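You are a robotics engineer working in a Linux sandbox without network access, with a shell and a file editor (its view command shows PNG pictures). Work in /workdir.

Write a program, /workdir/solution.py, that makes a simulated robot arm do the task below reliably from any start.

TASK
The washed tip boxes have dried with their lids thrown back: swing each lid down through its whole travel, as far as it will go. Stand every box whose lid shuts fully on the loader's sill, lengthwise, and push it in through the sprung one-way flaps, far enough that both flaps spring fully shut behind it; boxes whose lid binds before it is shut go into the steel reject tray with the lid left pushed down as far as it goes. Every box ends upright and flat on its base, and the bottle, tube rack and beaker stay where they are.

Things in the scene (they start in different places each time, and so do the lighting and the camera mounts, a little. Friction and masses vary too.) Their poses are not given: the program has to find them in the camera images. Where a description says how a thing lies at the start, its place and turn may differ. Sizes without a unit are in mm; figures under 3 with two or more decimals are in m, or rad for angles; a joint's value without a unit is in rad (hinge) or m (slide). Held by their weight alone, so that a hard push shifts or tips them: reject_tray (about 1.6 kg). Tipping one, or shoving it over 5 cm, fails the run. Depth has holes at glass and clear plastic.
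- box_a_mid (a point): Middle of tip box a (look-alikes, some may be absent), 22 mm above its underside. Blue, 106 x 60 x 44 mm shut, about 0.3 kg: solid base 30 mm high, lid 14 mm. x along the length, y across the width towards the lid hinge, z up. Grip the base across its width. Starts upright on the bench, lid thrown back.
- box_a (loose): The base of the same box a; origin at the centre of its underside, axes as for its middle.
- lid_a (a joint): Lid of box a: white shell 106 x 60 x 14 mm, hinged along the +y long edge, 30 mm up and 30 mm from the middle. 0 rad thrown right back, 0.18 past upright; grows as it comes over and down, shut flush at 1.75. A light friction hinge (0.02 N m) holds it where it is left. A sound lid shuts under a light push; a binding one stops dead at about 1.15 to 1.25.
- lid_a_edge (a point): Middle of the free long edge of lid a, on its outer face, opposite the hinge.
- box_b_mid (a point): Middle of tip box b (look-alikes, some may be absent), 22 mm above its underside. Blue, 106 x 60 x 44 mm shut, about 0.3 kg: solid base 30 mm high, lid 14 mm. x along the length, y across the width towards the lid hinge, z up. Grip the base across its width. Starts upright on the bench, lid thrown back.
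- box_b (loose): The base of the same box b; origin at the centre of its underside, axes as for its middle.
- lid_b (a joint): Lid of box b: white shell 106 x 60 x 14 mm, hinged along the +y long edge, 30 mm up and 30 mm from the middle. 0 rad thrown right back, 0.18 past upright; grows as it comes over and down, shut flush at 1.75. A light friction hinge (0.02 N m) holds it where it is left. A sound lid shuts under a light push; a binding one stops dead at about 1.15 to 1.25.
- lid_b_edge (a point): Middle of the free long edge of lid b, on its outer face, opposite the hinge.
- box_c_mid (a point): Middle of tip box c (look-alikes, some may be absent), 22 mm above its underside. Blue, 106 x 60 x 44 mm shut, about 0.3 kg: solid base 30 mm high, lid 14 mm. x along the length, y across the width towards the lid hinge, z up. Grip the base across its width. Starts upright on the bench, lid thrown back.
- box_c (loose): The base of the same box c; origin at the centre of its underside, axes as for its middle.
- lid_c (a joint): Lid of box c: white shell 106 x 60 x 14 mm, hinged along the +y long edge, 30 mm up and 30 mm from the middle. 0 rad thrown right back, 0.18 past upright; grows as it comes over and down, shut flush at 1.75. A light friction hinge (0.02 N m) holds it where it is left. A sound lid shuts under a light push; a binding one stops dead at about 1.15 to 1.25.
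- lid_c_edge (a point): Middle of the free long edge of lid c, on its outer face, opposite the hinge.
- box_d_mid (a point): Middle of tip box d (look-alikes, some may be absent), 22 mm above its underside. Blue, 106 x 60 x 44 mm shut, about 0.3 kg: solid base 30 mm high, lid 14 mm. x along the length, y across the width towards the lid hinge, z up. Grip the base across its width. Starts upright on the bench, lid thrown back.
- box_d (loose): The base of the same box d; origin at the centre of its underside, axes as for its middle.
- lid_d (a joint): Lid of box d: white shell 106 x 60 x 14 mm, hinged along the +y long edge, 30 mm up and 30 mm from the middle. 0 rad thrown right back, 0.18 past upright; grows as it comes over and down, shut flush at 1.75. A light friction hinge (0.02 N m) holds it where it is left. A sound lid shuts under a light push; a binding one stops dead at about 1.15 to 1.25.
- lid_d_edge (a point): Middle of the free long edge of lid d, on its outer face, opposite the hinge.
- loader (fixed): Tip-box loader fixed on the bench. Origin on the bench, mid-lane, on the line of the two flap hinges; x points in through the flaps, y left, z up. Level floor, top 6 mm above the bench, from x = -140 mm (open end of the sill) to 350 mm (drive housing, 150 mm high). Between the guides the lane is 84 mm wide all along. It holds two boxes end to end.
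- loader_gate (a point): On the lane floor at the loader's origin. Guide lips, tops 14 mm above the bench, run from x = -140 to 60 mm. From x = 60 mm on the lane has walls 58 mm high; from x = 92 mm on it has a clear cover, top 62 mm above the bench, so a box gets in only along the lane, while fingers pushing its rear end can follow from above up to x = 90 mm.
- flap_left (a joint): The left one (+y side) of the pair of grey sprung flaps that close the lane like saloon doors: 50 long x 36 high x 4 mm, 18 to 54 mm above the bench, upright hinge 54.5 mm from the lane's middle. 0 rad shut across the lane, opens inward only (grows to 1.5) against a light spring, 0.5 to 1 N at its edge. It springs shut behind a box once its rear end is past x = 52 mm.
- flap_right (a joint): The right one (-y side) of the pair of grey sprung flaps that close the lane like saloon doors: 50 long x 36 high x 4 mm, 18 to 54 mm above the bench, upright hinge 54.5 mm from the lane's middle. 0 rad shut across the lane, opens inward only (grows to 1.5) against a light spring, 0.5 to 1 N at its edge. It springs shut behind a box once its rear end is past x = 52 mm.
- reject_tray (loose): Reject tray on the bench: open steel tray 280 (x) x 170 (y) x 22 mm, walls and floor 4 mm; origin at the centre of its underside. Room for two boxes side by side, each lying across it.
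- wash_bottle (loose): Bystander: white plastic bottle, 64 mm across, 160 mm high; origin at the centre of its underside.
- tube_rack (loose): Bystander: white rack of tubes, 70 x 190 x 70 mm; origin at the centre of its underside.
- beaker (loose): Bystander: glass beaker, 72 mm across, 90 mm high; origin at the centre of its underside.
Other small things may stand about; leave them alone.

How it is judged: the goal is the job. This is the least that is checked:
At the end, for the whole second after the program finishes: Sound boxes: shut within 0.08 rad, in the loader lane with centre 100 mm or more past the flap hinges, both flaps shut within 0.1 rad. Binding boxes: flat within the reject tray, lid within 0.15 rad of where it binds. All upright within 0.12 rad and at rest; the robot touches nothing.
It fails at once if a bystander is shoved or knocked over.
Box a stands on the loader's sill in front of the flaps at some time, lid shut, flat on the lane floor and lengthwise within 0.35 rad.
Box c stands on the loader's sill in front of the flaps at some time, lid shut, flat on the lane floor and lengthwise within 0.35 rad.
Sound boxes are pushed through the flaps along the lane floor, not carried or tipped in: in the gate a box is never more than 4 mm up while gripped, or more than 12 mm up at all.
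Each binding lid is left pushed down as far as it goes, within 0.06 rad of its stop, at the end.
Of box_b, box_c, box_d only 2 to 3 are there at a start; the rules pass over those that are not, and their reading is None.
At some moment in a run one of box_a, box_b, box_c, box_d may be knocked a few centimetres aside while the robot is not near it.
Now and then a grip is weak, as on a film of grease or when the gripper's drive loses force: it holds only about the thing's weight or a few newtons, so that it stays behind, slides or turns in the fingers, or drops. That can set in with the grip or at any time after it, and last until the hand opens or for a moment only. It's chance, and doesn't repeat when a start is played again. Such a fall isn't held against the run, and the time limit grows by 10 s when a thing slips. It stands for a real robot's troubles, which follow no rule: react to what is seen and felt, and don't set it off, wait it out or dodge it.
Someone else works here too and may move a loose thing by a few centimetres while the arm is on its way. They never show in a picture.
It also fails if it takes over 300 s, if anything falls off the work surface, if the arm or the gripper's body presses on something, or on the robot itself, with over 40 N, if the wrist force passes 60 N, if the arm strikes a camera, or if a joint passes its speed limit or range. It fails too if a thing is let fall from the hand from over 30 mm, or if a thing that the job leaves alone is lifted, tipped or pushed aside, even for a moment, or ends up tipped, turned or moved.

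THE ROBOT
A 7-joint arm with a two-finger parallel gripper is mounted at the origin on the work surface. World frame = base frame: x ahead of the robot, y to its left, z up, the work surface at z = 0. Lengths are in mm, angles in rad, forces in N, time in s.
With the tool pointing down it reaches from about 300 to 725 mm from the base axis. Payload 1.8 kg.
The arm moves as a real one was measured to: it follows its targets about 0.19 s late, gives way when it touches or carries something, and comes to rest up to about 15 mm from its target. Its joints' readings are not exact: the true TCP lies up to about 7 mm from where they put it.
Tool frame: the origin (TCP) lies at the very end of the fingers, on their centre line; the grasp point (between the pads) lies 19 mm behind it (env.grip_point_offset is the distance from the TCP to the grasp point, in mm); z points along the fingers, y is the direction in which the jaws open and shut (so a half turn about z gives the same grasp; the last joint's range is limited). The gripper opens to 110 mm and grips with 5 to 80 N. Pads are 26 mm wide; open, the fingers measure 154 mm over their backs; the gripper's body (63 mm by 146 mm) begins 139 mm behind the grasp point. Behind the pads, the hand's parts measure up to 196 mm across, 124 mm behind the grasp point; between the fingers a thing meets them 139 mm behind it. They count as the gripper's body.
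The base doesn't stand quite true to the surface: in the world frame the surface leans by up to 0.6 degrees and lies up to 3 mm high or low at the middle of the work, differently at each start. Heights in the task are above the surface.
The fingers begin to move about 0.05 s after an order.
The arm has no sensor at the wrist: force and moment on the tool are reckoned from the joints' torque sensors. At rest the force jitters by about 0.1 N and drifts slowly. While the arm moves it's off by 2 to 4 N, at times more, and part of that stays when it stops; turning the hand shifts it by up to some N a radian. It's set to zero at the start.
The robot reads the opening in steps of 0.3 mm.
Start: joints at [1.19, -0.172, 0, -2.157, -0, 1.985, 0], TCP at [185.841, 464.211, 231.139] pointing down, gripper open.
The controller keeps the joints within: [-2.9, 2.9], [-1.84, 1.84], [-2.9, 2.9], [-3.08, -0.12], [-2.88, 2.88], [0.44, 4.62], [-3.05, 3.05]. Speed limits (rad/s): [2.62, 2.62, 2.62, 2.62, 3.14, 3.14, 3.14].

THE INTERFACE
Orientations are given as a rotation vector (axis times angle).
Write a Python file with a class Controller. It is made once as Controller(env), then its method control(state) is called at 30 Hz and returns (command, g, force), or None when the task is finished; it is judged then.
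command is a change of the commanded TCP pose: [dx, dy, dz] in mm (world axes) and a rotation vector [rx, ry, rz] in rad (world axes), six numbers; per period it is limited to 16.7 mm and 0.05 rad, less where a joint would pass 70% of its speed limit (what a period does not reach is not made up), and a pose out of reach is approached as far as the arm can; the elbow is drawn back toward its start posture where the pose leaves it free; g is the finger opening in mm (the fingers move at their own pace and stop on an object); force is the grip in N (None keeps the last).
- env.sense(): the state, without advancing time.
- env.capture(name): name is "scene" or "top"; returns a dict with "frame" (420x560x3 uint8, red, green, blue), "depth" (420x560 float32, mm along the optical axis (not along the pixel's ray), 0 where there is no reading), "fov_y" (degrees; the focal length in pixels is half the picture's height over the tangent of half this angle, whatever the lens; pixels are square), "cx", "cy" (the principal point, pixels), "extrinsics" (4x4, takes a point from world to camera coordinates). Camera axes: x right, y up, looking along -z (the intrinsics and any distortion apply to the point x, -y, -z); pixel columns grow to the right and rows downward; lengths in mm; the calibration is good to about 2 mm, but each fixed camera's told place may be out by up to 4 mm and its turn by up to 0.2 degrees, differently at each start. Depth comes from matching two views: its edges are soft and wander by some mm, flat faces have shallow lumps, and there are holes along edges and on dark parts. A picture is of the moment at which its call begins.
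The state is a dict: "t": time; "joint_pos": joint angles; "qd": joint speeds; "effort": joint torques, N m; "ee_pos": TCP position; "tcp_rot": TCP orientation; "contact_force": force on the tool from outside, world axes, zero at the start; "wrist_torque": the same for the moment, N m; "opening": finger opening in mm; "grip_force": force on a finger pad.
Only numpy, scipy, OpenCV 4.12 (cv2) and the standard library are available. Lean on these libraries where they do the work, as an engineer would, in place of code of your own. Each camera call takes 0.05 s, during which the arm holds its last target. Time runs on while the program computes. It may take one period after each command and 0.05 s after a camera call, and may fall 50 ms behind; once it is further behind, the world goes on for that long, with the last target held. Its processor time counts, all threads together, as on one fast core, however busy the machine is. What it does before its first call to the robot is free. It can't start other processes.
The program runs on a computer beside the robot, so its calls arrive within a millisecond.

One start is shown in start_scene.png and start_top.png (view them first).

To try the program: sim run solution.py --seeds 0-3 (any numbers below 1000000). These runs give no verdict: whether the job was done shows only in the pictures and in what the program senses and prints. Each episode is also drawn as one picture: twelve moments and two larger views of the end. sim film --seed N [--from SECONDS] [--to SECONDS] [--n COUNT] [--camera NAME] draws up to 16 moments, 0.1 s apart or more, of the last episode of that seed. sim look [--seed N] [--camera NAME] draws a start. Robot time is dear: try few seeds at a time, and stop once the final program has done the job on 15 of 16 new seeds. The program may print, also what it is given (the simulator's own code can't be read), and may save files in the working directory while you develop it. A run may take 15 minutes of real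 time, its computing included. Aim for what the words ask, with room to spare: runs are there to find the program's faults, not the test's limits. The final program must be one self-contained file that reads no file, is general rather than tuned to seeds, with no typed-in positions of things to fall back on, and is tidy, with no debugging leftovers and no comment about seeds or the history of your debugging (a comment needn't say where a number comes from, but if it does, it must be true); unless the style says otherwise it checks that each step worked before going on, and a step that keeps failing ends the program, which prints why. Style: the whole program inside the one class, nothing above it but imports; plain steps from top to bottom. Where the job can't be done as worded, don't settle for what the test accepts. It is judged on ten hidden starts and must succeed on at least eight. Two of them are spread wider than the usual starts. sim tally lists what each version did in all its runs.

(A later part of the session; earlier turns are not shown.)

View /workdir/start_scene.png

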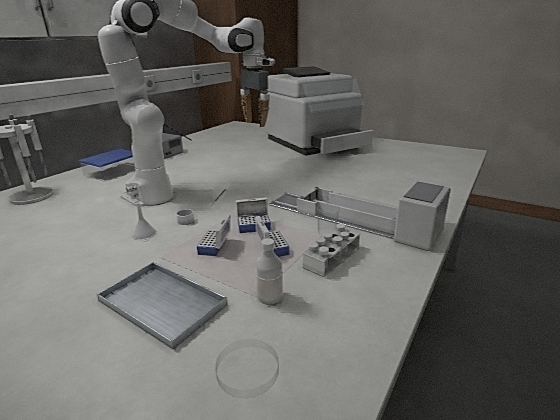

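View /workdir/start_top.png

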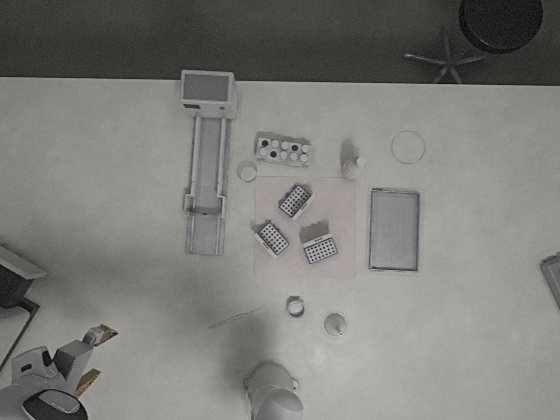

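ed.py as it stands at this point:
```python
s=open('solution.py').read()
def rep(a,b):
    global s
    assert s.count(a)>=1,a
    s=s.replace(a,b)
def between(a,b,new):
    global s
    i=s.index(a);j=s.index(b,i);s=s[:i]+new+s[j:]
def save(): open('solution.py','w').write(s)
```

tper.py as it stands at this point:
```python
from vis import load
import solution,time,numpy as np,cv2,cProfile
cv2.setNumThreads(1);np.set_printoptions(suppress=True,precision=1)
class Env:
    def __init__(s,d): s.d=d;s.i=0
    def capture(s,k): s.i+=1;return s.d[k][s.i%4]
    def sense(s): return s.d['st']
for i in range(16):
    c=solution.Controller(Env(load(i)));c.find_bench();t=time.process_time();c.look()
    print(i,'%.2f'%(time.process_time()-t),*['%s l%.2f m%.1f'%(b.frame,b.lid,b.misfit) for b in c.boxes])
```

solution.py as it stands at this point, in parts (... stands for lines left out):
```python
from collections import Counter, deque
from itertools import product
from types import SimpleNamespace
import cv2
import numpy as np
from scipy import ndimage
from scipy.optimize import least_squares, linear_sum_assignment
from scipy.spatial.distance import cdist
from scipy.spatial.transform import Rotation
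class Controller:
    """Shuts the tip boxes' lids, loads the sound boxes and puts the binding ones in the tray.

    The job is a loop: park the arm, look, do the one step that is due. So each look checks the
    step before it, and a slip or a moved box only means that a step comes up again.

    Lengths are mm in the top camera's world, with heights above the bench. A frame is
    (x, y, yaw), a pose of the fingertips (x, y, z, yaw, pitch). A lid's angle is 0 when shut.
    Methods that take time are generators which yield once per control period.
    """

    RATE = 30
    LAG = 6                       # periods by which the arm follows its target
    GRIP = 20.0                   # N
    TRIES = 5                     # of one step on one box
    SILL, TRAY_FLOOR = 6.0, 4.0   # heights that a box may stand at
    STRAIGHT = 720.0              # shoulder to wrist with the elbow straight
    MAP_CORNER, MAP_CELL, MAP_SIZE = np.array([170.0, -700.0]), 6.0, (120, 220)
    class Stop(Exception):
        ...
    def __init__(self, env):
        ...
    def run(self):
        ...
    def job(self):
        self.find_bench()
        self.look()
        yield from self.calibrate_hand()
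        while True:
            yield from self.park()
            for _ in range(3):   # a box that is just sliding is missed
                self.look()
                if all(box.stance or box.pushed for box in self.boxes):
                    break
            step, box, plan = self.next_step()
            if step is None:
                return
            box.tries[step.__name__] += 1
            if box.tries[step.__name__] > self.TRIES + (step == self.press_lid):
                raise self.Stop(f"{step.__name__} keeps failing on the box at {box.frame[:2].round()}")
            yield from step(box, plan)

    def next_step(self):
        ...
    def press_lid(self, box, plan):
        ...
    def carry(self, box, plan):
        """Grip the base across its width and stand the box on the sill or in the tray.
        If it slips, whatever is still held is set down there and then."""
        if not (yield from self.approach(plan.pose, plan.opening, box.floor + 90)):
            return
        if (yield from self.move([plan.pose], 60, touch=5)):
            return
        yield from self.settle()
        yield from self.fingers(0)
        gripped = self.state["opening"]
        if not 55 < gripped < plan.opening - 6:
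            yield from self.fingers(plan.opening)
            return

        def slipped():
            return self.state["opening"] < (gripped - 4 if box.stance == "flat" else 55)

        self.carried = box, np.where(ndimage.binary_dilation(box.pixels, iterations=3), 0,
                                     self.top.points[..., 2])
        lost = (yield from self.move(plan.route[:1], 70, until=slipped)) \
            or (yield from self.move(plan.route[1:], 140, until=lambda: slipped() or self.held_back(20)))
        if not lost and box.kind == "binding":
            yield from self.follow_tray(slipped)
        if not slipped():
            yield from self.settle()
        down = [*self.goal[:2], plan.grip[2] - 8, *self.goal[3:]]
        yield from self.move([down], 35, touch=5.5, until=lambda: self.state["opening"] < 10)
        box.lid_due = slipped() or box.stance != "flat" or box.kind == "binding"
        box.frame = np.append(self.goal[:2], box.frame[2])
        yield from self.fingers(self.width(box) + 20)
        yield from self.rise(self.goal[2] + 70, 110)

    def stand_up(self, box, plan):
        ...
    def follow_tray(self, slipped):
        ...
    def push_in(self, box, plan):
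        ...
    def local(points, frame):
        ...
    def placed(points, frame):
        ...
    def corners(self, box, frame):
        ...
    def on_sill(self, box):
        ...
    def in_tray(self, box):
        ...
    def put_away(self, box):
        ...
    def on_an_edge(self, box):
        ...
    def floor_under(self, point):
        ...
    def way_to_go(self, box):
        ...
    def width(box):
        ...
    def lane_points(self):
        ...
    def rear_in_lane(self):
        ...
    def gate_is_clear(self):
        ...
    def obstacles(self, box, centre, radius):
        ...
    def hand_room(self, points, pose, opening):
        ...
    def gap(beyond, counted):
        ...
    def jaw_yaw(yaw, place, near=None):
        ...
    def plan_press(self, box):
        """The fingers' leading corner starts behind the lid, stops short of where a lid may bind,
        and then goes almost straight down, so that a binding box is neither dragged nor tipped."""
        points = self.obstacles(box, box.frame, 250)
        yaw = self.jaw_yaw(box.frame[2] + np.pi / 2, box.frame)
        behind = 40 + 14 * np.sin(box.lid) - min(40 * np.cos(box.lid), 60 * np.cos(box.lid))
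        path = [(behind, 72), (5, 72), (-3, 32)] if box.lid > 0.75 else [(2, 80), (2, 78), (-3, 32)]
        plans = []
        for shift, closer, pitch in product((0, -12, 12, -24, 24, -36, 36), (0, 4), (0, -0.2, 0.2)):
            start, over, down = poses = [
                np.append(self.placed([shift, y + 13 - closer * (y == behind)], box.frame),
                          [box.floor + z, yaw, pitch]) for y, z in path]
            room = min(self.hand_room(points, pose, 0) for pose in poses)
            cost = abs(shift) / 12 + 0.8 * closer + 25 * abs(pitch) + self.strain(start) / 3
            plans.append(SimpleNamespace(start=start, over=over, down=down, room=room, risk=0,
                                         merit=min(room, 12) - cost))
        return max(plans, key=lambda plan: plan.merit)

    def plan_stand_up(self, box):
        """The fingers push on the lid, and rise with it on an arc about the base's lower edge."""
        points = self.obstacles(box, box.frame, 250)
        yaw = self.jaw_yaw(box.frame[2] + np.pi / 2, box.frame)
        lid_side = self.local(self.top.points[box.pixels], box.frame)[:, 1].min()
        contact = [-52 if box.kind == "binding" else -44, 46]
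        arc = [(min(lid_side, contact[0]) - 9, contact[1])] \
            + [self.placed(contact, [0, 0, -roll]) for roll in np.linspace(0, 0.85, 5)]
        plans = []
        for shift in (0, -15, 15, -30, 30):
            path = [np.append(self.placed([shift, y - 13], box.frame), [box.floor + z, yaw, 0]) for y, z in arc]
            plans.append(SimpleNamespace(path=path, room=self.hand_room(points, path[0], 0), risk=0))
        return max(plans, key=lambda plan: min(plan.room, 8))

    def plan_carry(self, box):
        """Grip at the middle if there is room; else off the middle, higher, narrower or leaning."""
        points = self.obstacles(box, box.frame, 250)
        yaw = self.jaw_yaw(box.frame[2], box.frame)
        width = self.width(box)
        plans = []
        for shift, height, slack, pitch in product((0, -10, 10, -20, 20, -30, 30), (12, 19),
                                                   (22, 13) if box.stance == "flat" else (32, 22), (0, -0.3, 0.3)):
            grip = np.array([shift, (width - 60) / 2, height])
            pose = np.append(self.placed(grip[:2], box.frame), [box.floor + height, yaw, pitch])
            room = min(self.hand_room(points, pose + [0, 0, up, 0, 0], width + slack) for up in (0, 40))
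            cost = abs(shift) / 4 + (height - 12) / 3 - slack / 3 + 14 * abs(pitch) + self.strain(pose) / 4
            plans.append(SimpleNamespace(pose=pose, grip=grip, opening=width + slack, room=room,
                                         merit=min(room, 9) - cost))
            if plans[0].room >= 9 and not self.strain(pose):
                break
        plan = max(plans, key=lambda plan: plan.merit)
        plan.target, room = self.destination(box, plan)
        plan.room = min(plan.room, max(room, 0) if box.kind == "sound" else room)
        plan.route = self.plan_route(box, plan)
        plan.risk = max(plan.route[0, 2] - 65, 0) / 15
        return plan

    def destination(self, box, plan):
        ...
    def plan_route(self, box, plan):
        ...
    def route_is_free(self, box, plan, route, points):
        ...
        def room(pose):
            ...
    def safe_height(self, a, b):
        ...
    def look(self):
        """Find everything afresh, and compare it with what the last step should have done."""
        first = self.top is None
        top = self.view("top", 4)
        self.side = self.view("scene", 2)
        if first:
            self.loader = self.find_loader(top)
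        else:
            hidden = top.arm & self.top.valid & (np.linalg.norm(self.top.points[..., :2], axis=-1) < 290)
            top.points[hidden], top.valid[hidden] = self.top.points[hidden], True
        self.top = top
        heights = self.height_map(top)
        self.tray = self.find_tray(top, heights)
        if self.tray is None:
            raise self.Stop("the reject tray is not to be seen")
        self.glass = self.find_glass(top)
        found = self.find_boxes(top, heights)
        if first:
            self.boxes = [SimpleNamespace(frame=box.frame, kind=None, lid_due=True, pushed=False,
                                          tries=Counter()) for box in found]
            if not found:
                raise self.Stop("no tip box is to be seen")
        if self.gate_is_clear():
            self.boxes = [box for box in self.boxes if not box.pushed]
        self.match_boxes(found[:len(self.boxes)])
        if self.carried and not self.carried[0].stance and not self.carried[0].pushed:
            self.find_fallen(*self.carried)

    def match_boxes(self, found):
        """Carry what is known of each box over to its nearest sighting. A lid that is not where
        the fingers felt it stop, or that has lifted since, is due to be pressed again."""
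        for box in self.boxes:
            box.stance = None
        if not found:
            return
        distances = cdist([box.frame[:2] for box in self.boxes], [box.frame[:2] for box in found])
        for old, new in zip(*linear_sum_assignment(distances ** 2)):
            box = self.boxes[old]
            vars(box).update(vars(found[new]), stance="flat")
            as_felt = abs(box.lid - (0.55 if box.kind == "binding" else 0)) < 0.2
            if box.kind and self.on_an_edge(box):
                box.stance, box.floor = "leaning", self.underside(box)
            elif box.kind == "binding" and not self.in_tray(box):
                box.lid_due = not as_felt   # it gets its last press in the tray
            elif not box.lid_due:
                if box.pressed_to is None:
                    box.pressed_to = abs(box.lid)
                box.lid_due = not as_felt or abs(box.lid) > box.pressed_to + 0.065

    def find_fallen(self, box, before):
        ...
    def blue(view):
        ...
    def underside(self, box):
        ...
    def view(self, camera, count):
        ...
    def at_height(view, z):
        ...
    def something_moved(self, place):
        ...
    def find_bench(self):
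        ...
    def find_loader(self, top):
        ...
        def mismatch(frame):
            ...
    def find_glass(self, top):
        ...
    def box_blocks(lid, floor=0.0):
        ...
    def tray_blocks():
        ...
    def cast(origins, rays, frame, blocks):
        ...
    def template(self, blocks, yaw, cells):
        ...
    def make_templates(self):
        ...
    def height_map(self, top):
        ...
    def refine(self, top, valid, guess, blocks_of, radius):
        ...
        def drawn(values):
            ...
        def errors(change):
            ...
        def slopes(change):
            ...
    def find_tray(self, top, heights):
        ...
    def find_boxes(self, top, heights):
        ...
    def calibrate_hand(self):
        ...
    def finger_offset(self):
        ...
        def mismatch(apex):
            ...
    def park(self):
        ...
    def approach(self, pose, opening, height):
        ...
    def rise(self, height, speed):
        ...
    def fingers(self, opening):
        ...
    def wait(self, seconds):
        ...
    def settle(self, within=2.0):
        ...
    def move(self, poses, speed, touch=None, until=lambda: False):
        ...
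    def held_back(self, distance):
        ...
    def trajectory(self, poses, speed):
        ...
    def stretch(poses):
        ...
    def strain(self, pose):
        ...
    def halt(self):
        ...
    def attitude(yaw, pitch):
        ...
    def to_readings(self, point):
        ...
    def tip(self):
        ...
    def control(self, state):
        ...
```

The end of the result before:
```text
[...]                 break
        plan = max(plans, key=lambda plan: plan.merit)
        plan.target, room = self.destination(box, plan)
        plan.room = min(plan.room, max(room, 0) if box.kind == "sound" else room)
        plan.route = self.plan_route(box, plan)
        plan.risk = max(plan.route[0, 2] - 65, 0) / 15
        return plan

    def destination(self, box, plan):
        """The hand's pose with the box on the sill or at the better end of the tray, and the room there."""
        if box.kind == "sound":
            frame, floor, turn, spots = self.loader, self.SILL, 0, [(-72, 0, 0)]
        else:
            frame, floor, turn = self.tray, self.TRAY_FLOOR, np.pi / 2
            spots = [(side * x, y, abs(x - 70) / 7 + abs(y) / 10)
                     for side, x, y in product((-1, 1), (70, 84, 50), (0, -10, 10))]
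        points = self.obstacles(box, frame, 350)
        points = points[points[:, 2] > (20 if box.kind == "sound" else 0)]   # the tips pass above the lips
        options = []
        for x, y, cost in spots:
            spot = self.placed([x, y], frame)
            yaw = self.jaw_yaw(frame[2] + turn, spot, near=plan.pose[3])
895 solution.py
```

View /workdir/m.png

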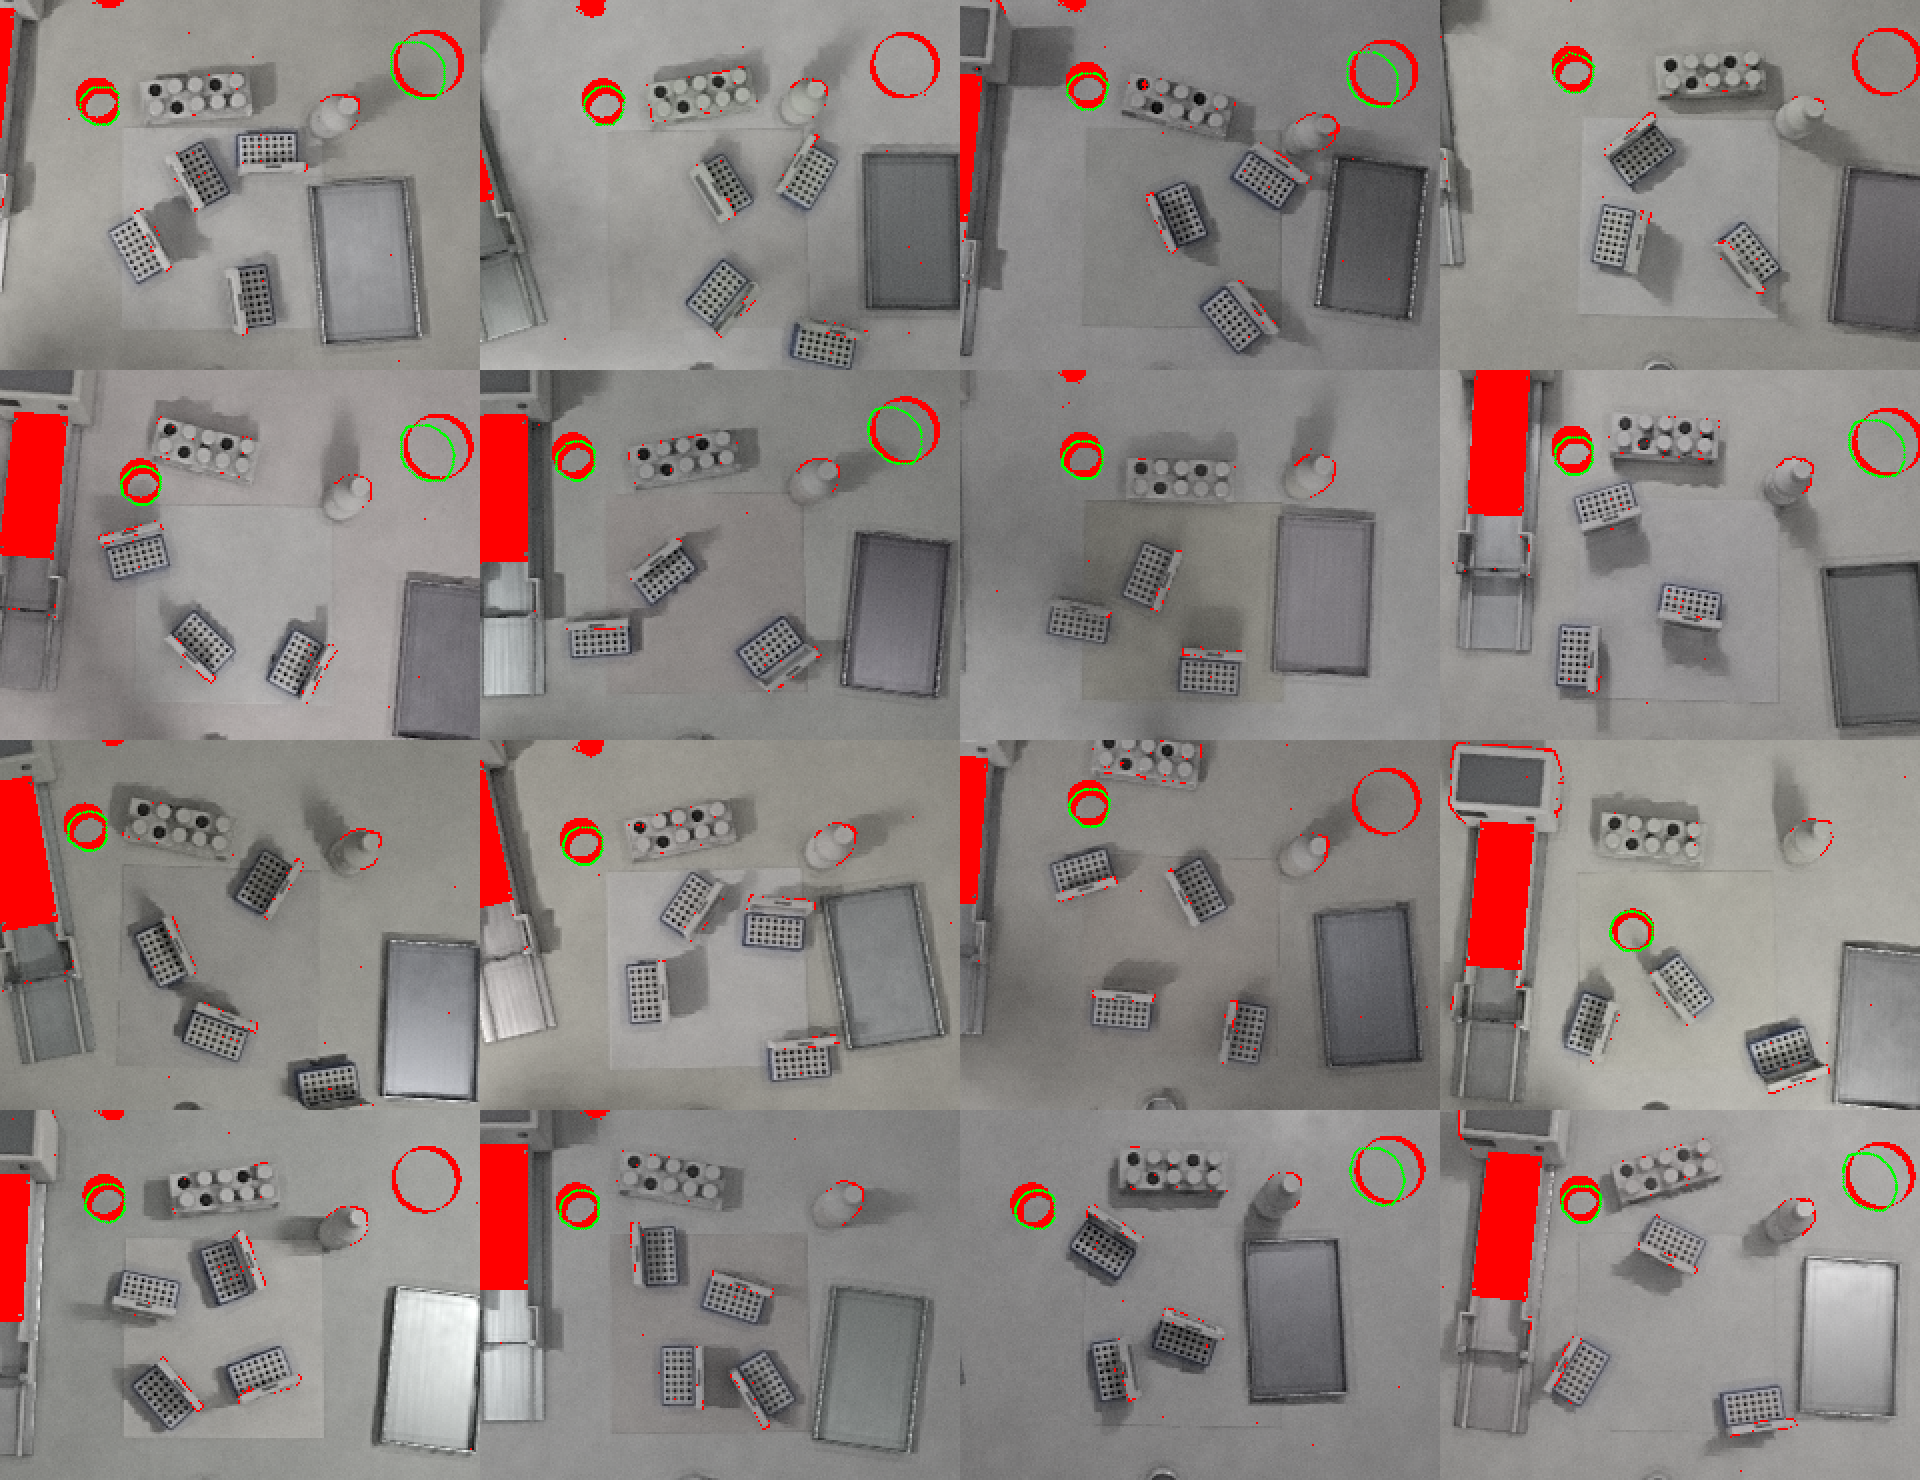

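```bash
cd /workdir; python3 - <<'E'
import pickle,glob,numpy as np
from scipy import ndimage as ni
np.set_printoptions(suppress=True,precision=1,linewidth=200)
L=pickle.load(open('logs/470_290.pkl','rb'))[0]
l,n=ni.label((L[:,12]>50)&(L[:,12]<68))
for k in range(1,n+1):
    if (l==k).sum()>30: print(L[l==k][:12,12:14].T)
from ed import *
rep('''        def slipped():
            return self.state["opening"] < (gripped - 4 if box.stance == "flat" else 55)

''','''        def slipped():
            return self.state["opening"] < (gripped - 4 if box.stance == "flat" else 55)

        def give_up():
            weak = self.state["grip_force"] < self.GRIP / 3 and not plan.risk   # nothing tall is below
            return slipped() or weak or self.held_back(20)

''')
rep('''70, until=slipped)) \\
            or (yield from self.move(plan.route[1:], 140, until=lambda: slipped() or self.held_back(20)))''','''70, until=give_up)) \\
            or (yield from self.move(plan.route[1:], 140, until=give_up))''')
rep("        if not slipped():\n            yield from self.settle()","        if not lost:\n            yield from self.settle()")
rep("If it slips, whatever is still held","If the grip fails, whatever is still held")
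rep("plan.risk = max(plan.route[0, 2] - 65, 0) / 15","plan.risk = max(plan.route[0, 2] - 75, 0) / 12")
between("        if first:\n            self.boxes = [","        if self.gate_is_clear","")
rep("        self.match_boxes(found[:len(self.boxes)])\n",'''        self.match_boxes(found)
        if first and not self.boxes:
            raise self.Stop("no tip box is to be seen")
''')
rep("        found = self.find_boxes(top, heights)\n","")
rep("self.match_boxes(found)\n","self.match_boxes(self.find_boxes(top, heights))\n")
rep('''        if not found:
            return
        distances = cdist([box.frame[:2] for box in self.boxes], [box.frame[:2] for box in found])
        for old, new in zip(*linear_sum_assignment(distances ** 2)):
''','''        distances = cdist(*(np.reshape([box.frame[:2] for box in boxes], (-1, 2))
                            for boxes in (self.boxes, found)))
        olds, news = linear_sum_assignment(distances ** 2)
        self.boxes += [SimpleNamespace(**vars(box), stance="flat", kind=None, lid_due=True, pushed=False,
                                       tries=Counter())
                       for new, box in enumerate(found) if new not in news and box.lid > 0.9]
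        for old, new in zip(olds, news):
''')
rep("to its nearest sighting. A lid that is not where\n        the fingers felt it stop, or that has lifted since, is due to be pressed again.","to its nearest sighting; other open boxes are new.\n        A lid that is not where the fingers felt it stop, or has lifted since, is pressed again.")
rep(" > self.TRIES + (step == self.press_lid):"," > self.TRIES:");rep("TRIES = 5 ","TRIES = 6 ")
rep('''        plans = []
        for shift, height, slack, pitch in product((0, -10, 10, -20, 20, -30, 30), (12, 19),
                                                   (22, 13) if box.stance == "flat" else (32, 22), (0, -0.3, 0.3)):
''','''        slacks = (22, 13) if box.stance == "flat" else (32, 22)
        plans = []
        for shift, height, slack, pitch in product((0, -10, 10, -20, 20, -30, 30), (12, 19), slacks,
                                                   (0, -0.3, 0.3)):
''')
rep('''    Methods that take time''','''    A box has a kind ("sound" or "binding", once its lid has been pressed) and a stance ("flat",
    "leaning", "on its side", or None while it is not seen). Methods that take time''')
rep("Methods that take time are generators which yield once per control period.","Methods that take time are\n    generators which yield once per control period.")
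save()
E
OMP_NUM_THREADS=1 python3 tper.py | cut -c1-160 | head -4; sed -n 375,900p solution.py
```

```text
[[62.  58.9 58.9 58.9 58.9 58.9 58.9 58.9 58.9 58.9 58.9 58.9]
 [ 0.  20.  20.  20.  20.  20.  20.  20.  20.  20.  20.  20. ]]
[[62.  58.9 58.9 58.9 58.9 58.9 58.9 58.9 58.9 58.9 58.9 58.9]
 [ 4.6 20.  20.  20.  20.  20.  20.  20.  20.  20.  20.  20. ]]
[[62.3 62.3 62.3 62.3 62.3 62.3 62.3 62.3 62.3 62.3 62.3 62.3]
 [20.  20.  20.  20.  20.  20.  20.  20.  20.  20.  20.  20. ]]
[[63.9 63.9 63.9 63.9 63.9 63.9 63.9 63.9 63.9 63.9 63.9 63.9]
 [20.  20.  20.  20.  20.  20.  20.  20.  20.  20.  20.  20. ]]
0 2.53 [ 423.6 -163.7    0.1] l1.47 m2.1 [505.   36.    3.7] l1.46 m2.2 [634.6 -75.2   0.5] l1.49 m2.4 [ 678.  -190.7    1.6] l1.58 m2.7
1 2.19 [ 326.4 -305.     4.5] l1.55 m2.2 [ 425.  -121.4    2.4] l1.66 m2.3 [ 623.2 -292.7    5.7] l1.65 m2.4 [ 612.3 -139.6    0.5] l1.36 m2.6
2 1.73 [ 567.7 -111.5    0.4] l1.70 m2.2 [ 383.6 -201.2    3.8] l1.66 m2.6 [ 630.6 -259.9    4.1] l1.46 m2.7
3 1.96 [ 477.2 -241.1    0.7] l1.44 m2.3 [503.9  -0.4   2.9] l1.71 m2.3 [648.9 -47.5   5.4] l1.57 m2.5

    def plan_route(self, box, plan):
        """The lowest way to the target, round things rather than over them, in case the box drops.
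        It leaves room below for the box to slide or turn in the fingers, and never crosses the gate."""
        start, target = plan.pose, plan.target
        gate = self.placed(list(product((-4, 30, 60), np.linspace(-60, 60, 7))), self.loader)
        points = np.vstack([self.obstacles(box, (start + target) / 2, 600)[::2],
                            np.column_stack([gate, np.full(len(gate), 400)])])
        across = np.array([start[1] - target[1], target[0] - start[0], 0, 0, 0])
        across /= max(np.linalg.norm(across), 1)
        routes = []
        for aside, share, turned in product((0, -50, 50, -100, 100, -160, 160), (0.5, 0.2, 0.8), (0.5, 0, 1)):
            via = start + share * (target - start) + aside * across
            via[3] = start[3] + turned * (target[3] - start[3])
            if 350 < np.linalg.norm(via[:2]) < 720 or not routes:
                routes.append(np.array([start, via, target]))
        routes.sort(key=lambda route: np.linalg.norm(np.diff(route[:, :2], axis=0), axis=1).sum().round())
        below = 22 + 0.6 * abs(plan.grip[0])
        lowest = max(12 if box.kind == "sound" else 24, box.floor + 5)   # clears the lips, or the rim
        for level in np.maximum((0, 48, 80, 96, 165), lowest):
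            tall = points[points[:, 2] > max(level, 17)]
            for route in routes:
                route[:, 2] = level + below + plan.grip[2]
                if self.route_is_free(box, plan, route, tall):
                    return route
        return routes[0]

    def route_is_free(self, box, plan, route, points):
        """Near its ends a route need have no more room than the ends themselves have."""
        def room(pose):
            frame = np.append(pose[:2], box.frame[2] + pose[3] - plan.pose[3])
            near = points[np.abs(points[:, :2] - pose[:2]).max(1) < 150]
            beyond = np.abs(self.local(near, frame) + [plan.grip[0], 0]) - [53, 36]
            return min(self.gap(beyond, slice(None)), self.hand_room(near, pose, 68))

        for end, via in ((route[0], route[1]), (route[2], route[1])):
            at_end = room(end)
            length = np.linalg.norm((via - end) * [1, 1, 0, 60, 0])
            for gone in np.append(np.arange(15, length, 15), length):
                if room(end + (via - end) * gone / max(length, 1)) < min(18, at_end - 1 + gone / 8):
                    return False
        return True

    def safe_height(self, a, b):
        """Height at which the empty hand may go straight from a to b."""
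        line = np.linspace(a[:2], b[:2], 12)
        tall = self.top.points[self.top.valid & (self.top.points[..., 2] > 90)]
        return tall[cdist(tall[:, :2], line).min(1) < 130, 2].max(initial=95) + 30

    # ------------------------------------------------------------------ seeing

    def look(self):
        """Find everything afresh, and compare it with what the last step should have done."""
        first = self.top is None
        top = self.view("top", 4)
        self.side = self.view("scene", 2)
        if first:
            self.loader = self.find_loader(top)
        else:
            hidden = top.arm & self.top.valid & (np.linalg.norm(self.top.points[..., :2], axis=-1) < 290)
            top.points[hidden], top.valid[hidden] = self.top.points[hidden], True
        self.top = top
        heights = self.height_map(top)
        self.tray = self.find_tray(top, heights)
        if self.tray is None:
            raise self.Stop("the reject tray is not to be seen")
        self.glass = self.find_glass(top)
        if self.gate_is_clear():
            self.boxes = [box for box in self.boxes if not box.pushed]
        self.match_boxes(self.find_boxes(top, heights))
        if first and not self.boxes:
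            raise self.Stop("no tip box is to be seen")
        if self.carried and not self.carried[0].stance and not self.carried[0].pushed:
            self.find_fallen(*self.carried)

    def match_boxes(self, found):
        """Carry what is known of each box over to its nearest sighting; other open boxes are new.
        A lid that is not where the fingers felt it stop, or has lifted since, is pressed again."""
        for box in self.boxes:
            box.stance = None
        distances = cdist(*(np.reshape([box.frame[:2] for box in boxes], (-1, 2))
                            for boxes in (self.boxes, found)))
        olds, news = linear_sum_assignment(distances ** 2)
        self.boxes += [SimpleNamespace(**vars(box), stance="flat", kind=None, lid_due=True, pushed=False,
                                       tries=Counter())
                       for new, box in enumerate(found) if new not in news and box.lid > 0.9]
        for old, new in zip(olds, news):
            box = self.boxes[old]
            vars(box).update(vars(found[new]), stance="flat")
            as_felt = abs(box.lid - (0.55 if box.kind == "binding" else 0)) < 0.2
            if box.kind and self.on_an_edge(box):
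                box.stance, box.floor = "leaning", self.underside(box)
            elif box.kind == "binding" and not self.in_tray(box):
                box.lid_due = not as_felt   # it gets its last press in the tray
            elif not box.lid_due:
                if box.pressed_to is None:
                    box.pressed_to = abs(box.lid)
                box.lid_due = not as_felt or abs(box.lid) > box.pressed_to + 0.065

    def find_fallen(self, box, before):
        """A dropped box that is not flat fits no model: find it as what is newly there."""
        points = self.top.points
        new = self.top.valid & (points[..., 2] > np.maximum(before + 12, 30)) \
            & (np.linalg.norm(points[..., :2] - box.frame[:2], axis=-1) < 190)
        for other in self.boxes:
            if other.stance:
                new &= ~ndimage.binary_dilation(other.pixels)
        labels, count = ndimage.label(ndimage.binary_opening(new, np.ones((5, 5))))
        if not count:
            return
        box.pixels = labels == 1 + np.argmax(np.bincount(labels.ravel())[1:])
        centre, sides, angle = cv2.minAreaRect(points[box.pixels, :2].astype(np.float32))
        if not (90 < max(sides) < 130 and 35 < min(sides) < 90):
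            return
        box.frame = np.append(centre, np.radians(angle + 90 * (sides[1] > sides[0])))
        height = np.percentile(points[box.pixels, 2], 70)
        upper = box.pixels & (points[..., 2] > height - 10)
        blue = self.blue(self.top)[upper]
        if blue.mean() < 0.25:
            box.stance, box.floor = "leaning", self.underside(box)
        elif height > 54 and blue.mean() < 0.92:
            across = self.local(points[upper], box.frame)[:, 1]
            base_side = np.sign(across[blue].mean() - across.mean())
            edge = self.placed([0, base_side * np.percentile(base_side * across, 98)], box.frame)
            box.frame = np.append(edge, box.frame[2] + np.pi * (base_side < 0))   # y points out of the base
            box.stance, box.floor = "on its side", max(height - 60, 0)

    @staticmethod
    def blue(view):
        return view.colour[..., 2] > 1.3 * view.colour[..., 0] + 5

    def underside(self, box):
        """Height of the middle of a leaning box's underside, reckoned from its top."""
        top = np.median(self.top.points[box.pixels & self.top.valid, 2])
        return max(top - (52 if box.kind == "binding" else 42), 0)

    def view(self, camera, count):
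        """Average some pictures and turn their depth into points above the bench."""
        shots = [self.env.capture(camera) for _ in range(count)]
        depths = np.stack([shot["depth"] for shot in shots])
        readings = (depths > 0).sum(0)
        depth = depths.sum(0) / np.maximum(readings, 1)
        shot = shots[0]
        row, col = np.indices(depth.shape)
        focal = depth.shape[0] / 2 / np.tan(np.radians(shot["fov_y"]) / 2)
        pose = np.linalg.inv(shot["extrinsics"])
        pose[2] -= self.bench @ pose[[0, 1, 3]]
        rays = np.dstack([(col - shot["cx"]) / focal, (shot["cy"] - row) / focal,
                          -np.ones(depth.shape)]) @ pose[:3, :3].T
        points = pose[:3, 3] + rays * depth[..., None]
        hole = 2 * readings <= count
        arm = ndimage.binary_dilation(~hole & (points[..., 2] > 180), iterations=4)
        return SimpleNamespace(origin=pose[:3, 3], rays=rays, depth=depth, points=points, hole=hole,
                               arm=arm, valid=~hole & ~arm, colour=shot["frame"])

    @staticmethod
    def at_height(view, z):
        """Where each pixel's ray crosses the level z."""
        return view.origin[:2] + view.rays[..., :2] * (z - view.origin[2]) / view.rays[..., 2:]

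    def something_moved(self, place):
        """Whether, near place, a camera now sees past where a thing stood at the last look."""
        for camera, before in (("scene", self.side), ("top", self.top)):
            now = self.view(camera, 1)
            watched = before.valid & now.valid & (before.points[..., 2] > 12) \
                & (np.linalg.norm(before.points[..., :2] - place[:2], axis=-1) < 170)
            if np.sum(watched & (now.depth > ndimage.maximum_filter(before.depth, 3) + 14)) > 12:
                return True
        return False

    def find_bench(self):
        top = self.view("top", 4)
        points = top.points[top.valid]
        points = points[(np.abs(points - [520, 0, 0]) < [330, 520, 25]).all(1)]
        terms = np.column_stack([points[:, :2], np.ones(len(points))])
        flat = np.ones(len(points), bool)
        for band in (10, 5, 3, 3, 3):
            self.bench = np.linalg.lstsq(terms[flat], points[flat, 2], rcond=None)[0]
            flat = np.abs(terms @ self.bench - points[:, 2]) < band

    def find_loader(self, top):
        """The loader's frame, from the 257 x 96 mm hole that its clear cover leaves in the depth."""
        cover = self.at_height(top, 62)
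        on_bench = (np.abs(cover - [650, 0]) < [450, 650]).all(-1)
        labels, count = ndimage.label(ndimage.binary_opening(top.hole & on_bench, np.ones((15, 15))))
        if not count:
            raise self.Stop("the loader is not to be seen")
        patch = cover[labels == 1 + np.argmax(np.bincount(labels.ravel())[1:])]
        axis = np.linalg.eigh(np.cov(patch.T))[1][:, 1]
        guess = np.append(patch.mean(0), np.arctan2(axis[1], axis[0]))
        near = (np.abs(self.local(cover, guess)) < [180, 90]).all(-1)

        def mismatch(frame):
            inside = np.clip(([128.5, 48] - np.abs(self.local(cover[near], frame))) / 6 + 0.5, 0, 1)
            return inside.prod(1) - top.hole[near]

        fit = least_squares(mismatch, guess, x_scale=[1, 1, 0.01])
        if np.mean(np.abs(fit.fun)) > 0.15:
            raise self.Stop("the loader's cover does not look as it should")
        frame = fit.x
        points = top.points[top.valid]
        ahead, behind = (points[(np.abs(self.local(points, frame) - [x, 0]) < 35).all(1), 2].sum()
                         for x in (175, -175))
        if ahead < behind:   # the tall housing is at the inner end
            frame[2] += np.pi
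        return np.append(self.placed([-220.5, 0], frame), np.angle(np.exp(1j * frame[2])))

    def find_glass(self, top):
        """Points for glassware, which shows only as holes: it is taken to be 90 mm high."""
        low, high = self.at_height(top, 0), self.at_height(top, 90)
        cover = (np.abs(self.local(self.at_height(top, 62), self.loader) - [220, 0]) < [140, 54]).all(-1)
        holes = top.hole & ~top.arm & ~cover & (np.abs(low - [550, 0]) < [400, 700]).all(-1)
        labels, _ = ndimage.label(ndimage.binary_closing(holes, np.ones((3, 3))), np.ones((3, 3)))
        points = [np.empty((0, 3))]
        for label in np.flatnonzero(np.bincount(labels.ravel()) > 40)[1:]:
            hulls = [cv2.convexHull(level[labels == label].astype(np.float32)) for level in (low, high)]
            _, footprint = cv2.intersectConvexConvex(*hulls)
            if footprint is None:
                continue
            solid = ndimage.binary_erosion(holes & (labels == label), np.ones((4, 4))).any()
            if solid or min(cv2.minAreaRect(footprint)[1]) > 45:   # not just holes along an edge
                ring = np.linspace(footprint[:, 0], np.roll(footprint[:, 0], 1, 0), 5).reshape(-1, 2)
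                outward = ring - np.array(cv2.minEnclosingCircle(footprint)[0])
                ring += 5 * outward / (np.linalg.norm(outward, axis=1, keepdims=True) + 1e-6)
                points.append(np.column_stack([ring, np.full(len(ring), 90)]))
        return np.vstack(points)

    @staticmethod
    def box_blocks(lid, floor=0.0):
        """A box as blocks: pivot, roll about the pivot, low corner, high corner."""
        shell = [((-53, -60, 0), (53, 0, 14))]
        if lid > 0.9:   # now its hollow can be seen from above
            shell = [((-53, -60, 12), (53, 0, 14)), ((-53, -60, 0), (53, -57, 14)), ((-53, -3, 0), (53, 0, 14))]
        return [((0, 0, floor), 0.0, (-53, -30, 0), (53, 30, 30.5))] \
            + [((0, 30, floor + 30), -lid, low, high) for low, high in shell]

    @staticmethod
    def tray_blocks():
        return [((0, 0, 0), 0.0, low, high) for low, high in (
            ((-140, -85, 0), (140, 85, 4)),
            ((-140, -85, 0), (-136, 85, 22)), ((136, -85, 0), (140, 85, 22)),
            ((-140, -85, 0), (140, -81, 22)), ((-140, 81, 0), (140, 85, 22)))]

    @staticmethod
    def cast(origins, rays, frame, blocks):
        """Height at which each ray (a column) meets the blocks standing at frame; 0 if it misses."""
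        yaw = Rotation.from_euler("z", -frame[2]).as_matrix()
        height = 0
        for pivot, roll, low, high in blocks:
            turn = Rotation.from_euler("x", -roll).as_matrix()
            start = turn @ (yaw @ (origins - np.c_[[frame[0], frame[1], 0]]) - np.c_[list(pivot)])
            along = turn @ yaw @ rays + 1e-9
            a, b = (np.c_[list(low)] - start) / along, (np.c_[list(high)] - start) / along
            enter, leave = np.minimum(a, b).max(0), np.maximum(a, b).min(0)
            height = np.maximum(height, (enter < leave) * (origins[2] + enter * rays[2]))
        return height

    def template(self, blocks, yaw, cells):
        """Height map of the blocks turned by yaw, reaching so many cells from its middle."""
        x, y = np.mgrid[-3 * cells - 1:3 * cells + 2, -3 * cells - 1:3 * cells + 2] * self.MAP_CELL / 3
        origins = np.array([x.ravel(), y.ravel(), np.full(x.size, 200)])
        heights = self.cast(origins, np.c_[[0, 0, -1.0]], (0, 0, yaw), blocks)
        return cv2.blur(heights.reshape(x.shape).astype(np.float32), (5, 5))[1::3, 1::3].copy()

    def make_templates(self):
        self.tray_templates, self.box_templates = [], []
        for yaw in np.radians(np.arange(-90, 90, 4)):
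            shape = self.template(self.tray_blocks(), yaw, 29)
            self.tray_templates.append((yaw, shape - ndimage.gaussian_filter(shape, 2)))
        for lid in (0.0, 0.55, 1.0, 1.35, 1.65):
            for yaw in np.radians(np.arange(0, 360 if lid else 180, 15)):
                shape = self.template(self.box_blocks(lid), yaw, 15)
                weight = ndimage.binary_dilation(shape > 10, iterations=2).astype(np.float32)
                self.box_templates.append((yaw, lid, shape, weight / weight.sum()))

    def height_map(self, top):
        points = top.points[top.valid]
        cells = np.round((points[:, :2] - self.MAP_CORNER) / self.MAP_CELL).astype(int)
        inside = ((cells >= 0) & (cells < self.MAP_SIZE)).all(1)
        index = np.ravel_multi_index(cells[inside].T, self.MAP_SIZE)
        size = np.prod(self.MAP_SIZE)
        heights = np.bincount(index, points[inside, 2], size) / np.maximum(np.bincount(index, None, size), 1)
        return heights.reshape(self.MAP_SIZE).astype(np.float32)

    def refine(self, top, valid, guess, blocks_of, radius):
        """Fit a frame (and a lid angle) by drawing the model into the top view.
        Returns the fit, the pixels it covers and the mean misfit there."""
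        near = np.abs(self.at_height(top, 35) - guess[:2]).max(-1) < radius
        window = ndimage.find_objects(near.astype(np.uint8))[0]
        rays = cv2.resize(top.rays[window], None, fx=2, fy=2)
        columns = np.ascontiguousarray(rays.reshape(-1, 3).T)
        seen, valid = top.points[window][..., 2], valid[window]
        unit = np.array([1.0, 1.0, 0.02, 0.02])[:len(guess)]

        def drawn(values):
            fine = self.cast(top.origin[:, None], columns, values, blocks_of(values)).reshape(rays.shape[:2])
            return cv2.GaussianBlur(cv2.resize(fine, seen.shape[::-1], interpolation=cv2.INTER_AREA),
                                    (0, 0), 0.7)

        def errors(change):
            error = (drawn(guess + unit * change) - seen)[valid]
            return error / (1 + (error / 15) ** 2) ** 0.25

        def slopes(change):
            return np.column_stack([errors(change + d) - errors(change - d) for d in np.eye(len(guess))]) / 2

        fit = least_squares(errors, np.zeros(len(guess)), slopes, method="lm", x_scale=1.0,
                            max_nfev=12, ftol=2e-3)
        values = guess + unit * fit.x
        pixels = np.zeros(top.valid.shape, bool)
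        pixels[window] = drawn(values) > 8
        misfit = np.abs(fit.fun[ndimage.binary_dilation(pixels[window])[valid]])
        return values, pixels, misfit.mean() if misfit.size > 100 else np.inf

    def find_tray(self, top, heights):
        low = np.where(ndimage.maximum_filter(heights, 3) < 28, heights, 2)
        matches = [cv2.minMaxLoc(cv2.filter2D(low, -1, shape)) for _, shape in self.tray_templates]
        best = np.argmax([match[1] for match in matches])
        guess = np.append(self.MAP_CORNER + self.MAP_CELL * np.array(matches[best][3][::-1]),
                          self.tray_templates[best][0])
        rim = top.valid & ~ndimage.binary_dilation(top.points[..., 2] > 28, iterations=2)
        frame, _, misfit = self.refine(top, rim, guess, lambda values: self.tray_blocks(), 170)
        return frame if misfit < 4.5 else None

    def find_boxes(self, top, heights):
        """All upright boxes, the best fitting first."""
        heights = np.minimum(heights, 100)
        errors = np.array([cv2.filter2D(heights ** 2, -1, weight) + np.sum(weight * shape ** 2)
                           - 2 * cv2.filter2D(heights, -1, weight * shape)
                           for _, _, shape, weight in self.box_templates])
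        best = errors.min(0)
        boxes = []
        for cell in np.argwhere((best == ndimage.minimum_filter(best, 11)) & (best < 20 ** 2)):
            yaw, lid = self.box_templates[errors[:, cell[0], cell[1]].argmin()][:2]
            frame = np.append(self.MAP_CORNER + self.MAP_CELL * cell, yaw)
            floor = self.floor_under(frame)
            # From above, a lid leaning forward looks much like one leaning back: try both.
            guesses = [np.append(self.placed([0, 55 * (lid - other)], frame), [yaw, other])
                       for other in ((1.35, 1.75) if lid > 1.2 else (lid,))]
            fit, pixels, misfit = min((self.refine(top, top.valid, guess,
                                                   lambda values: self.box_blocks(values[3], floor), 90)
                                       for guess in guesses), key=lambda result: result[2])
            lid_is_blue = self.blue(top)[pixels & (top.points[..., 2] > floor + 38)]
            if misfit < 6 and -0.25 < fit[3] < 2 and lid_is_blue.sum() < 0.3 * lid_is_blue.size:
                boxes.append(SimpleNamespace(frame=fit[:3], lid=fit[3], floor=floor, pixels=pixels,
                                             misfit=misfit))
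        boxes.sort(key=lambda box: box.misfit)
        return [box for i, box in enumerate(boxes)
                if all(np.linalg.norm(box.frame[:2] - other.frame[:2]) > 50 for other in boxes[:i])]

    def calibrate_hand(self):
        """Show the shut fingers to the top camera on both sides of the work, to learn how far the
        arm's readings are from the camera's."""
        offsets = []
        for azimuth in (0.5, -0.4):
            pose = [560 * np.cos(azimuth), 560 * np.sin(azimuth), 200, azimuth, -0.75]
            yield from self.move([pose], 300)
            yield from self.settle()
            for _ in range(self.TRIES):
                yield from self.wait(0.2)
                offset = self.finger_offset()
                if offset is not None:
                    break
            else:
                raise self.Stop("the top camera does not see the fingers where they should be")
            offsets.append(np.append(azimuth, offset))
        self.offsets = np.array(offsets[::-1])

    def finger_offset(self):
        """Seen less read fingertip position: depth gives the fingers' side, colour their outline."""
        top = self.view("top", 2)
        self.state = self.env.sense()
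        axes = Rotation.from_rotvec(self.state["tcp_rot"]).as_matrix()
        points, origin = ((p - self.tip()) @ axes for p in (top.points, top.origin))
        rays = top.rays @ axes
        core = (np.abs(points - [10, 0, -60]) < [22, 12, 25]).all(-1)
        if core.sum() < 30:
            return None
        side = np.median(points[core, 0])
        front, back = (origin + rays * (x - origin[0]) / rays[..., :1] for x in (side, side - 26))
        near = (np.abs(front[..., 1:] - [0, -30]) < [65, 55]).all(-1)
        orange = top.colour[..., 0].astype(float) - top.colour[..., 2]
        finger, ground = np.median(orange[core]), np.median(orange[near & (points[..., 0] < -40)])
        share = np.clip((orange[near] - ground) / max(finger - ground, 1), 0, 1)

        def mismatch(apex):
            inside = [np.minimum((apex[1] - p[:, 2]) / 2, 41) - np.abs(p[:, 1] - apex[0])
                      for p in (front[near], back[near])]
            return np.clip(np.max(inside, 0) / 8 + 0.5, 0, 1) - share

        fit = least_squares(mismatch, [0, 0])
        offset = axes @ np.append(side - 9.5, fit.x)   # the ribbed side reads 9.5 mm off the centre line
        return offset if np.mean(np.abs(fit.fun)) < 0.15 and np.linalg.norm(offset) < 22 else None

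    # ------------------------------------------------------------------ moving

    def park(self):
        """Draw the arm in close to its base, where it hides no box from the cameras."""
        spots = [(270 * np.cos(azimuth), 270 * np.sin(azimuth)) for azimuth in (0, -0.7, 0.7)]
        gaps = cdist(spots, [box.frame[:2] for box in self.boxes]).min(1)
        spot = spots[np.argmax(np.minimum(gaps, 135))]
        yield from self.rise(self.safe_height(self.goal, spot), 250)
        self.opening = 0.0
        yield from self.move([[*spot, 250, np.clip(self.goal[3], -1.2, 1.2), 0]], 380)

    def approach(self, pose, opening, height):
        """Go above the pose, down to height. True if things are still where they were seen."""
        self.opening = opening
        above, hover = pose.copy(), pose.copy()
        above[2], hover[2] = self.safe_height(self.goal, pose) + 15, height
        yield from self.move([above], 340)
        yield from self.move([hover], 140)
        yield from self.settle(3)
        return not self.something_moved(pose)

    def rise(self, height, speed):
        if height > self.goal[2]:
            yield from self.move([[*self.goal[:2], height, *self.goal[3:]]], speed)

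    def fingers(self, opening):
        """Open or shut the jaws, and wait until they have stopped."""
        self.opening = opening
        readings = deque(maxlen=6)
        for _ in range(2 * self.RATE):
            yield
            readings.append(self.state["opening"])
            if len(readings) == readings.maxlen and np.ptp(readings) < 0.5:
                return

    def wait(self, seconds):
        for _ in range(round(seconds * self.RATE)):
            yield

    def settle(self, within=2.0):
        for _ in range(self.RATE):
            if np.linalg.norm(self.error[:3]) < within:
                return
            yield

    def move(self, poses, speed, touch=None, until=lambda: False):
        """Follow the waypoints. Stops early, and returns True, when until() holds or the hand is
        pushed up with touch newtons."""
        forces = deque([self.state["contact_force"][2]] * 3, 3)
        unloaded = forces[0]
        path = self.trajectory(poses, speed)
        for self.goal in np.vstack([path, [path[-1]] * 3]):
            yield
            forces.append(self.state["contact_force"][2])
            if until() or touch and min(forces) - unloaded > touch:
                self.halt()
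                return True
            if np.linalg.norm(self.state["contact_force"]) > 35:
                self.halt()
                yield from self.wait(0.5)
                raise self.Stop("the hand ran into something")
        return False

    def held_back(self, distance):
        return np.linalg.norm(self.error[:3]) > distance

    def trajectory(self, poses, speed):
        """One pose per period through the waypoints, with the start, corners and end smoothed.
        It keeps the elbow bent and the joints slow: the arm leaves its path when they hurry."""
        poses = np.vstack([self.goal, poses])
        poses = np.vstack([np.linspace(a, b, 20) for a, b in zip(poses, poses[1:])])
        for _ in range(3):
            excess = np.maximum(self.stretch(poses) - (self.STRAIGHT - 12), 0)
            poses[:, :2] *= 1 - (excess / np.linalg.norm(poses[:, :2], axis=1))[:, None]
        azimuth = np.arctan2(poses[:, 1], poses[:, 0])
        elbow = 2 * np.arccos(self.stretch(poses) / self.STRAIGHT)
        joints = np.column_stack([azimuth / 0.8, elbow / 0.8, (poses[:, 3] - azimuth) / 1.3, poses[:, 4] / 0.6])
        times = np.maximum(np.linalg.norm(np.diff(poses[:, :3], axis=0), axis=1) / speed,
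                           np.abs(np.diff(joints, axis=0)).max(1))
        times = np.append(0, np.cumsum(times + 1e-6)) * self.RATE
        window = np.hanning(10 + int(speed / 16))
        ticks = np.arange(2 - len(window), times[-1] + len(window))
        return np.column_stack([np.convolve(np.interp(ticks, times, column), window / window.sum(), "valid")
                                for column in poses.T])

    @staticmethod
    def stretch(poses):
        """Distance from the shoulder to the wrist, near enough, with the fingertips at poses."""
        x, y, z, yaw, pitch = np.transpose(poses)
        out = np.hypot(x + 345 * np.sin(pitch) * np.cos(yaw), y + 345 * np.sin(pitch) * np.sin(yaw))
        return np.hypot(out - 88, z + 345 * np.cos(pitch) - 333)

    def strain(self, pose):
        """How far the pose, or the hover above it, is beyond easy reach."""
        return max(self.stretch([*pose[:2], 110, *pose[3:]]) - (self.STRAIGHT - 35), 0)

    def halt(self):
        """Stay where the hand is, and take back what the loop wound up against an obstacle."""
        self.goal = np.append(self.tip(), self.goal[3:])
        self.recent_goals.extend([self.goal] * self.LAG)
        self.trims.append(self.trims[0])

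    @staticmethod
    def attitude(yaw, pitch):
        """Fingers down, the pads' width along yaw, leaning by pitch about the jaw axis."""
        return Rotation.from_euler("xyz", [np.pi, pitch, yaw])

    def to_readings(self, point):
        """A point above the bench, in the arm's own readings."""
        azimuth = np.arctan2(point[1], point[0])
        offset = [np.interp(azimuth, self.offsets[:, 0], column) for column in self.offsets.T[1:]]
        return point + [0, 0, self.bench @ [point[0], point[1], 1]] - offset

    def tip(self):
        """Where the fingertips are, above the bench."""
        return 2 * self.state["ee_pos"] - self.to_readings(self.state["ee_pos"])

    def control(self, state):
        """Run the job one period on, and make the arm follow self.goal with a slow PI loop."""
        self.state = state
        if next(self.steps, "finished") == "finished":
            return None
        due = self.recent_goals[0]
        self.recent_goals.append(self.goal)
        turn = self.attitude(*due[3:]) * Rotation.from_rotvec(state["tcp_rot"]).inv()
        self.error = np.append(self.to_readings(due[:3]) - state["ee_pos"], turn.as_rotvec())
        self.trims.append(self.trims[-1] + 2.5 * self.error / self.RATE)
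        trim = self.trims[-1] + 0.35 * self.error
        position = self.to_readings(self.goal[:3]) + trim[:3]
        rotation = Rotation.from_rotvec(trim[3:]) * self.attitude(*self.goal[3:])
        command = np.append(position - self.sent[0], (rotation * self.sent[1].inv()).as_rotvec())
        self.sent = position, rotation
```

```bash
cd /workdir; python3 - <<'E'
from ed import *
rep("if box.kind and self.on_an_edge(box):","if box.kind and box.lid < 0.9 and self.on_an_edge(box):")
rep("# a box that is just sliding is missed","# look again if a box is missed: it may be sliding just then")
save()
E
sim run solution.py --seeds 101-104 | tee f1.txt; sim run solution.py --seeds 105-108 | tee f2.txt
```

```text
seed 101: ran (241.22 s, 15.68 s of it while the program computed)
  peaks (forces smoothed over 0.04 s; joint_speed as a share of its limit): {'wrist_N': 10.76, 'joint_speed': 0.55}; upsets: ['box_a knocked at 37.9 s']
  printed:
    Done: the sound boxes are in the loader, the binding ones in the tray.
seed 102: ran (171.37 s, 9.18 s of it while the program computed)
  peaks (forces smoothed over 0.04 s; joint_speed as a share of its limit): {'wrist_N': 13.47, 'joint_speed': 0.52}; upsets: ['box_a was moved 26 mm at 5.9 s', 'box_b knocked at 11.6 s']
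  printed:
    Done: the sound boxes are in the loader, the binding ones in the tray.
seed 103: ran (162.02 s, 8.51 s of it while the program computed)
  peaks (forces smoothed over 0.04 s; joint_speed as a share of its limit): {'wrist_N': 12.1, 'joint_speed': 0.53}; upsets: ['box_a was moved 18 mm at 5.9 s', 'box_b knocked at 25.0 s']
  printed:
    Done: the sound boxes are in the loader, the binding ones in the tray.
seed 104: ran (220.9 s, 15.57 s of it while the program computed)
  peaks (forces smoothed over 0.04 s; joint_speed as a share of its limit): {'wrist_N': 9.11, 'joint_speed': 0.53}; upsets: ['box_a knocked at 31.0 s']
  printed:
    Done: the sound boxes are in the loader, the binding ones in the tray.
seed 101 drawn, picture: /workdir/pics/film_48_101.png
seed 102 drawn, picture: /workdir/pics/film_48_102.png
seed 103 drawn, picture: /workdir/pics/film_48_103.png
seed 104 drawn, picture: /workdir/pics/film_48_104.png
4 run
seed 105: ran (228.77 s, 14.89 s of it while the program computed)
  peaks (forces smoothed over 0.04 s; joint_speed as a share of its limit): {'wrist_N': 10.27, 'joint_speed': 0.54}; upsets: ['box_a was moved 29 mm at 6.9 s', 'box_b knocked at 31.1 s']
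  printed:
    Done: the sound boxes are in the loader, the binding ones in the tray.
seed 106: ran (219.71 s, 15.61 s of it while the program computed)
  peaks (forces smoothed over 0.04 s; joint_speed as a share of its limit): {'wrist_N': 9.33, 'joint_speed': 0.54}; upsets: ['box_b knocked at 48.1 s']
  printed:
    Done: the sound boxes are in the loader, the binding ones in the tray.
seed 107: ran (165.3 s, 10.23 s of it while the program computed)
  peaks (forces smoothed over 0.04 s; joint_speed as a share of its limit): {'wrist_N': 11.33, 'joint_speed': 0.55}; upsets: ['box_c knocked at 54.8 s']
  printed:
    Done: the sound boxes are in the loader, the binding ones in the tray.
seed 108: ran (231.63 s, 18.03 s of it while the program computed)
  peaks (forces smoothed over 0.04 s; joint_speed as a share of its limit): {'wrist_N': 9.46, 'joint_speed': 0.53}; upsets: ['box_a was moved 27 mm at 7.5 s', 'box_b knocked at 57.6 s']
  printed:
    Done: the sound boxes are in the loader, the binding ones in the tray.
seed 105 drawn, picture: /workdir/pics/film_52_105.png
seed 106 drawn, picture: /workdir/pics/film_52_106.png
seed 107 drawn, picture: /workdir/pics/film_52_107.png
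seed 108 drawn, picture: /workdir/pics/film_52_108.png
4 run
```

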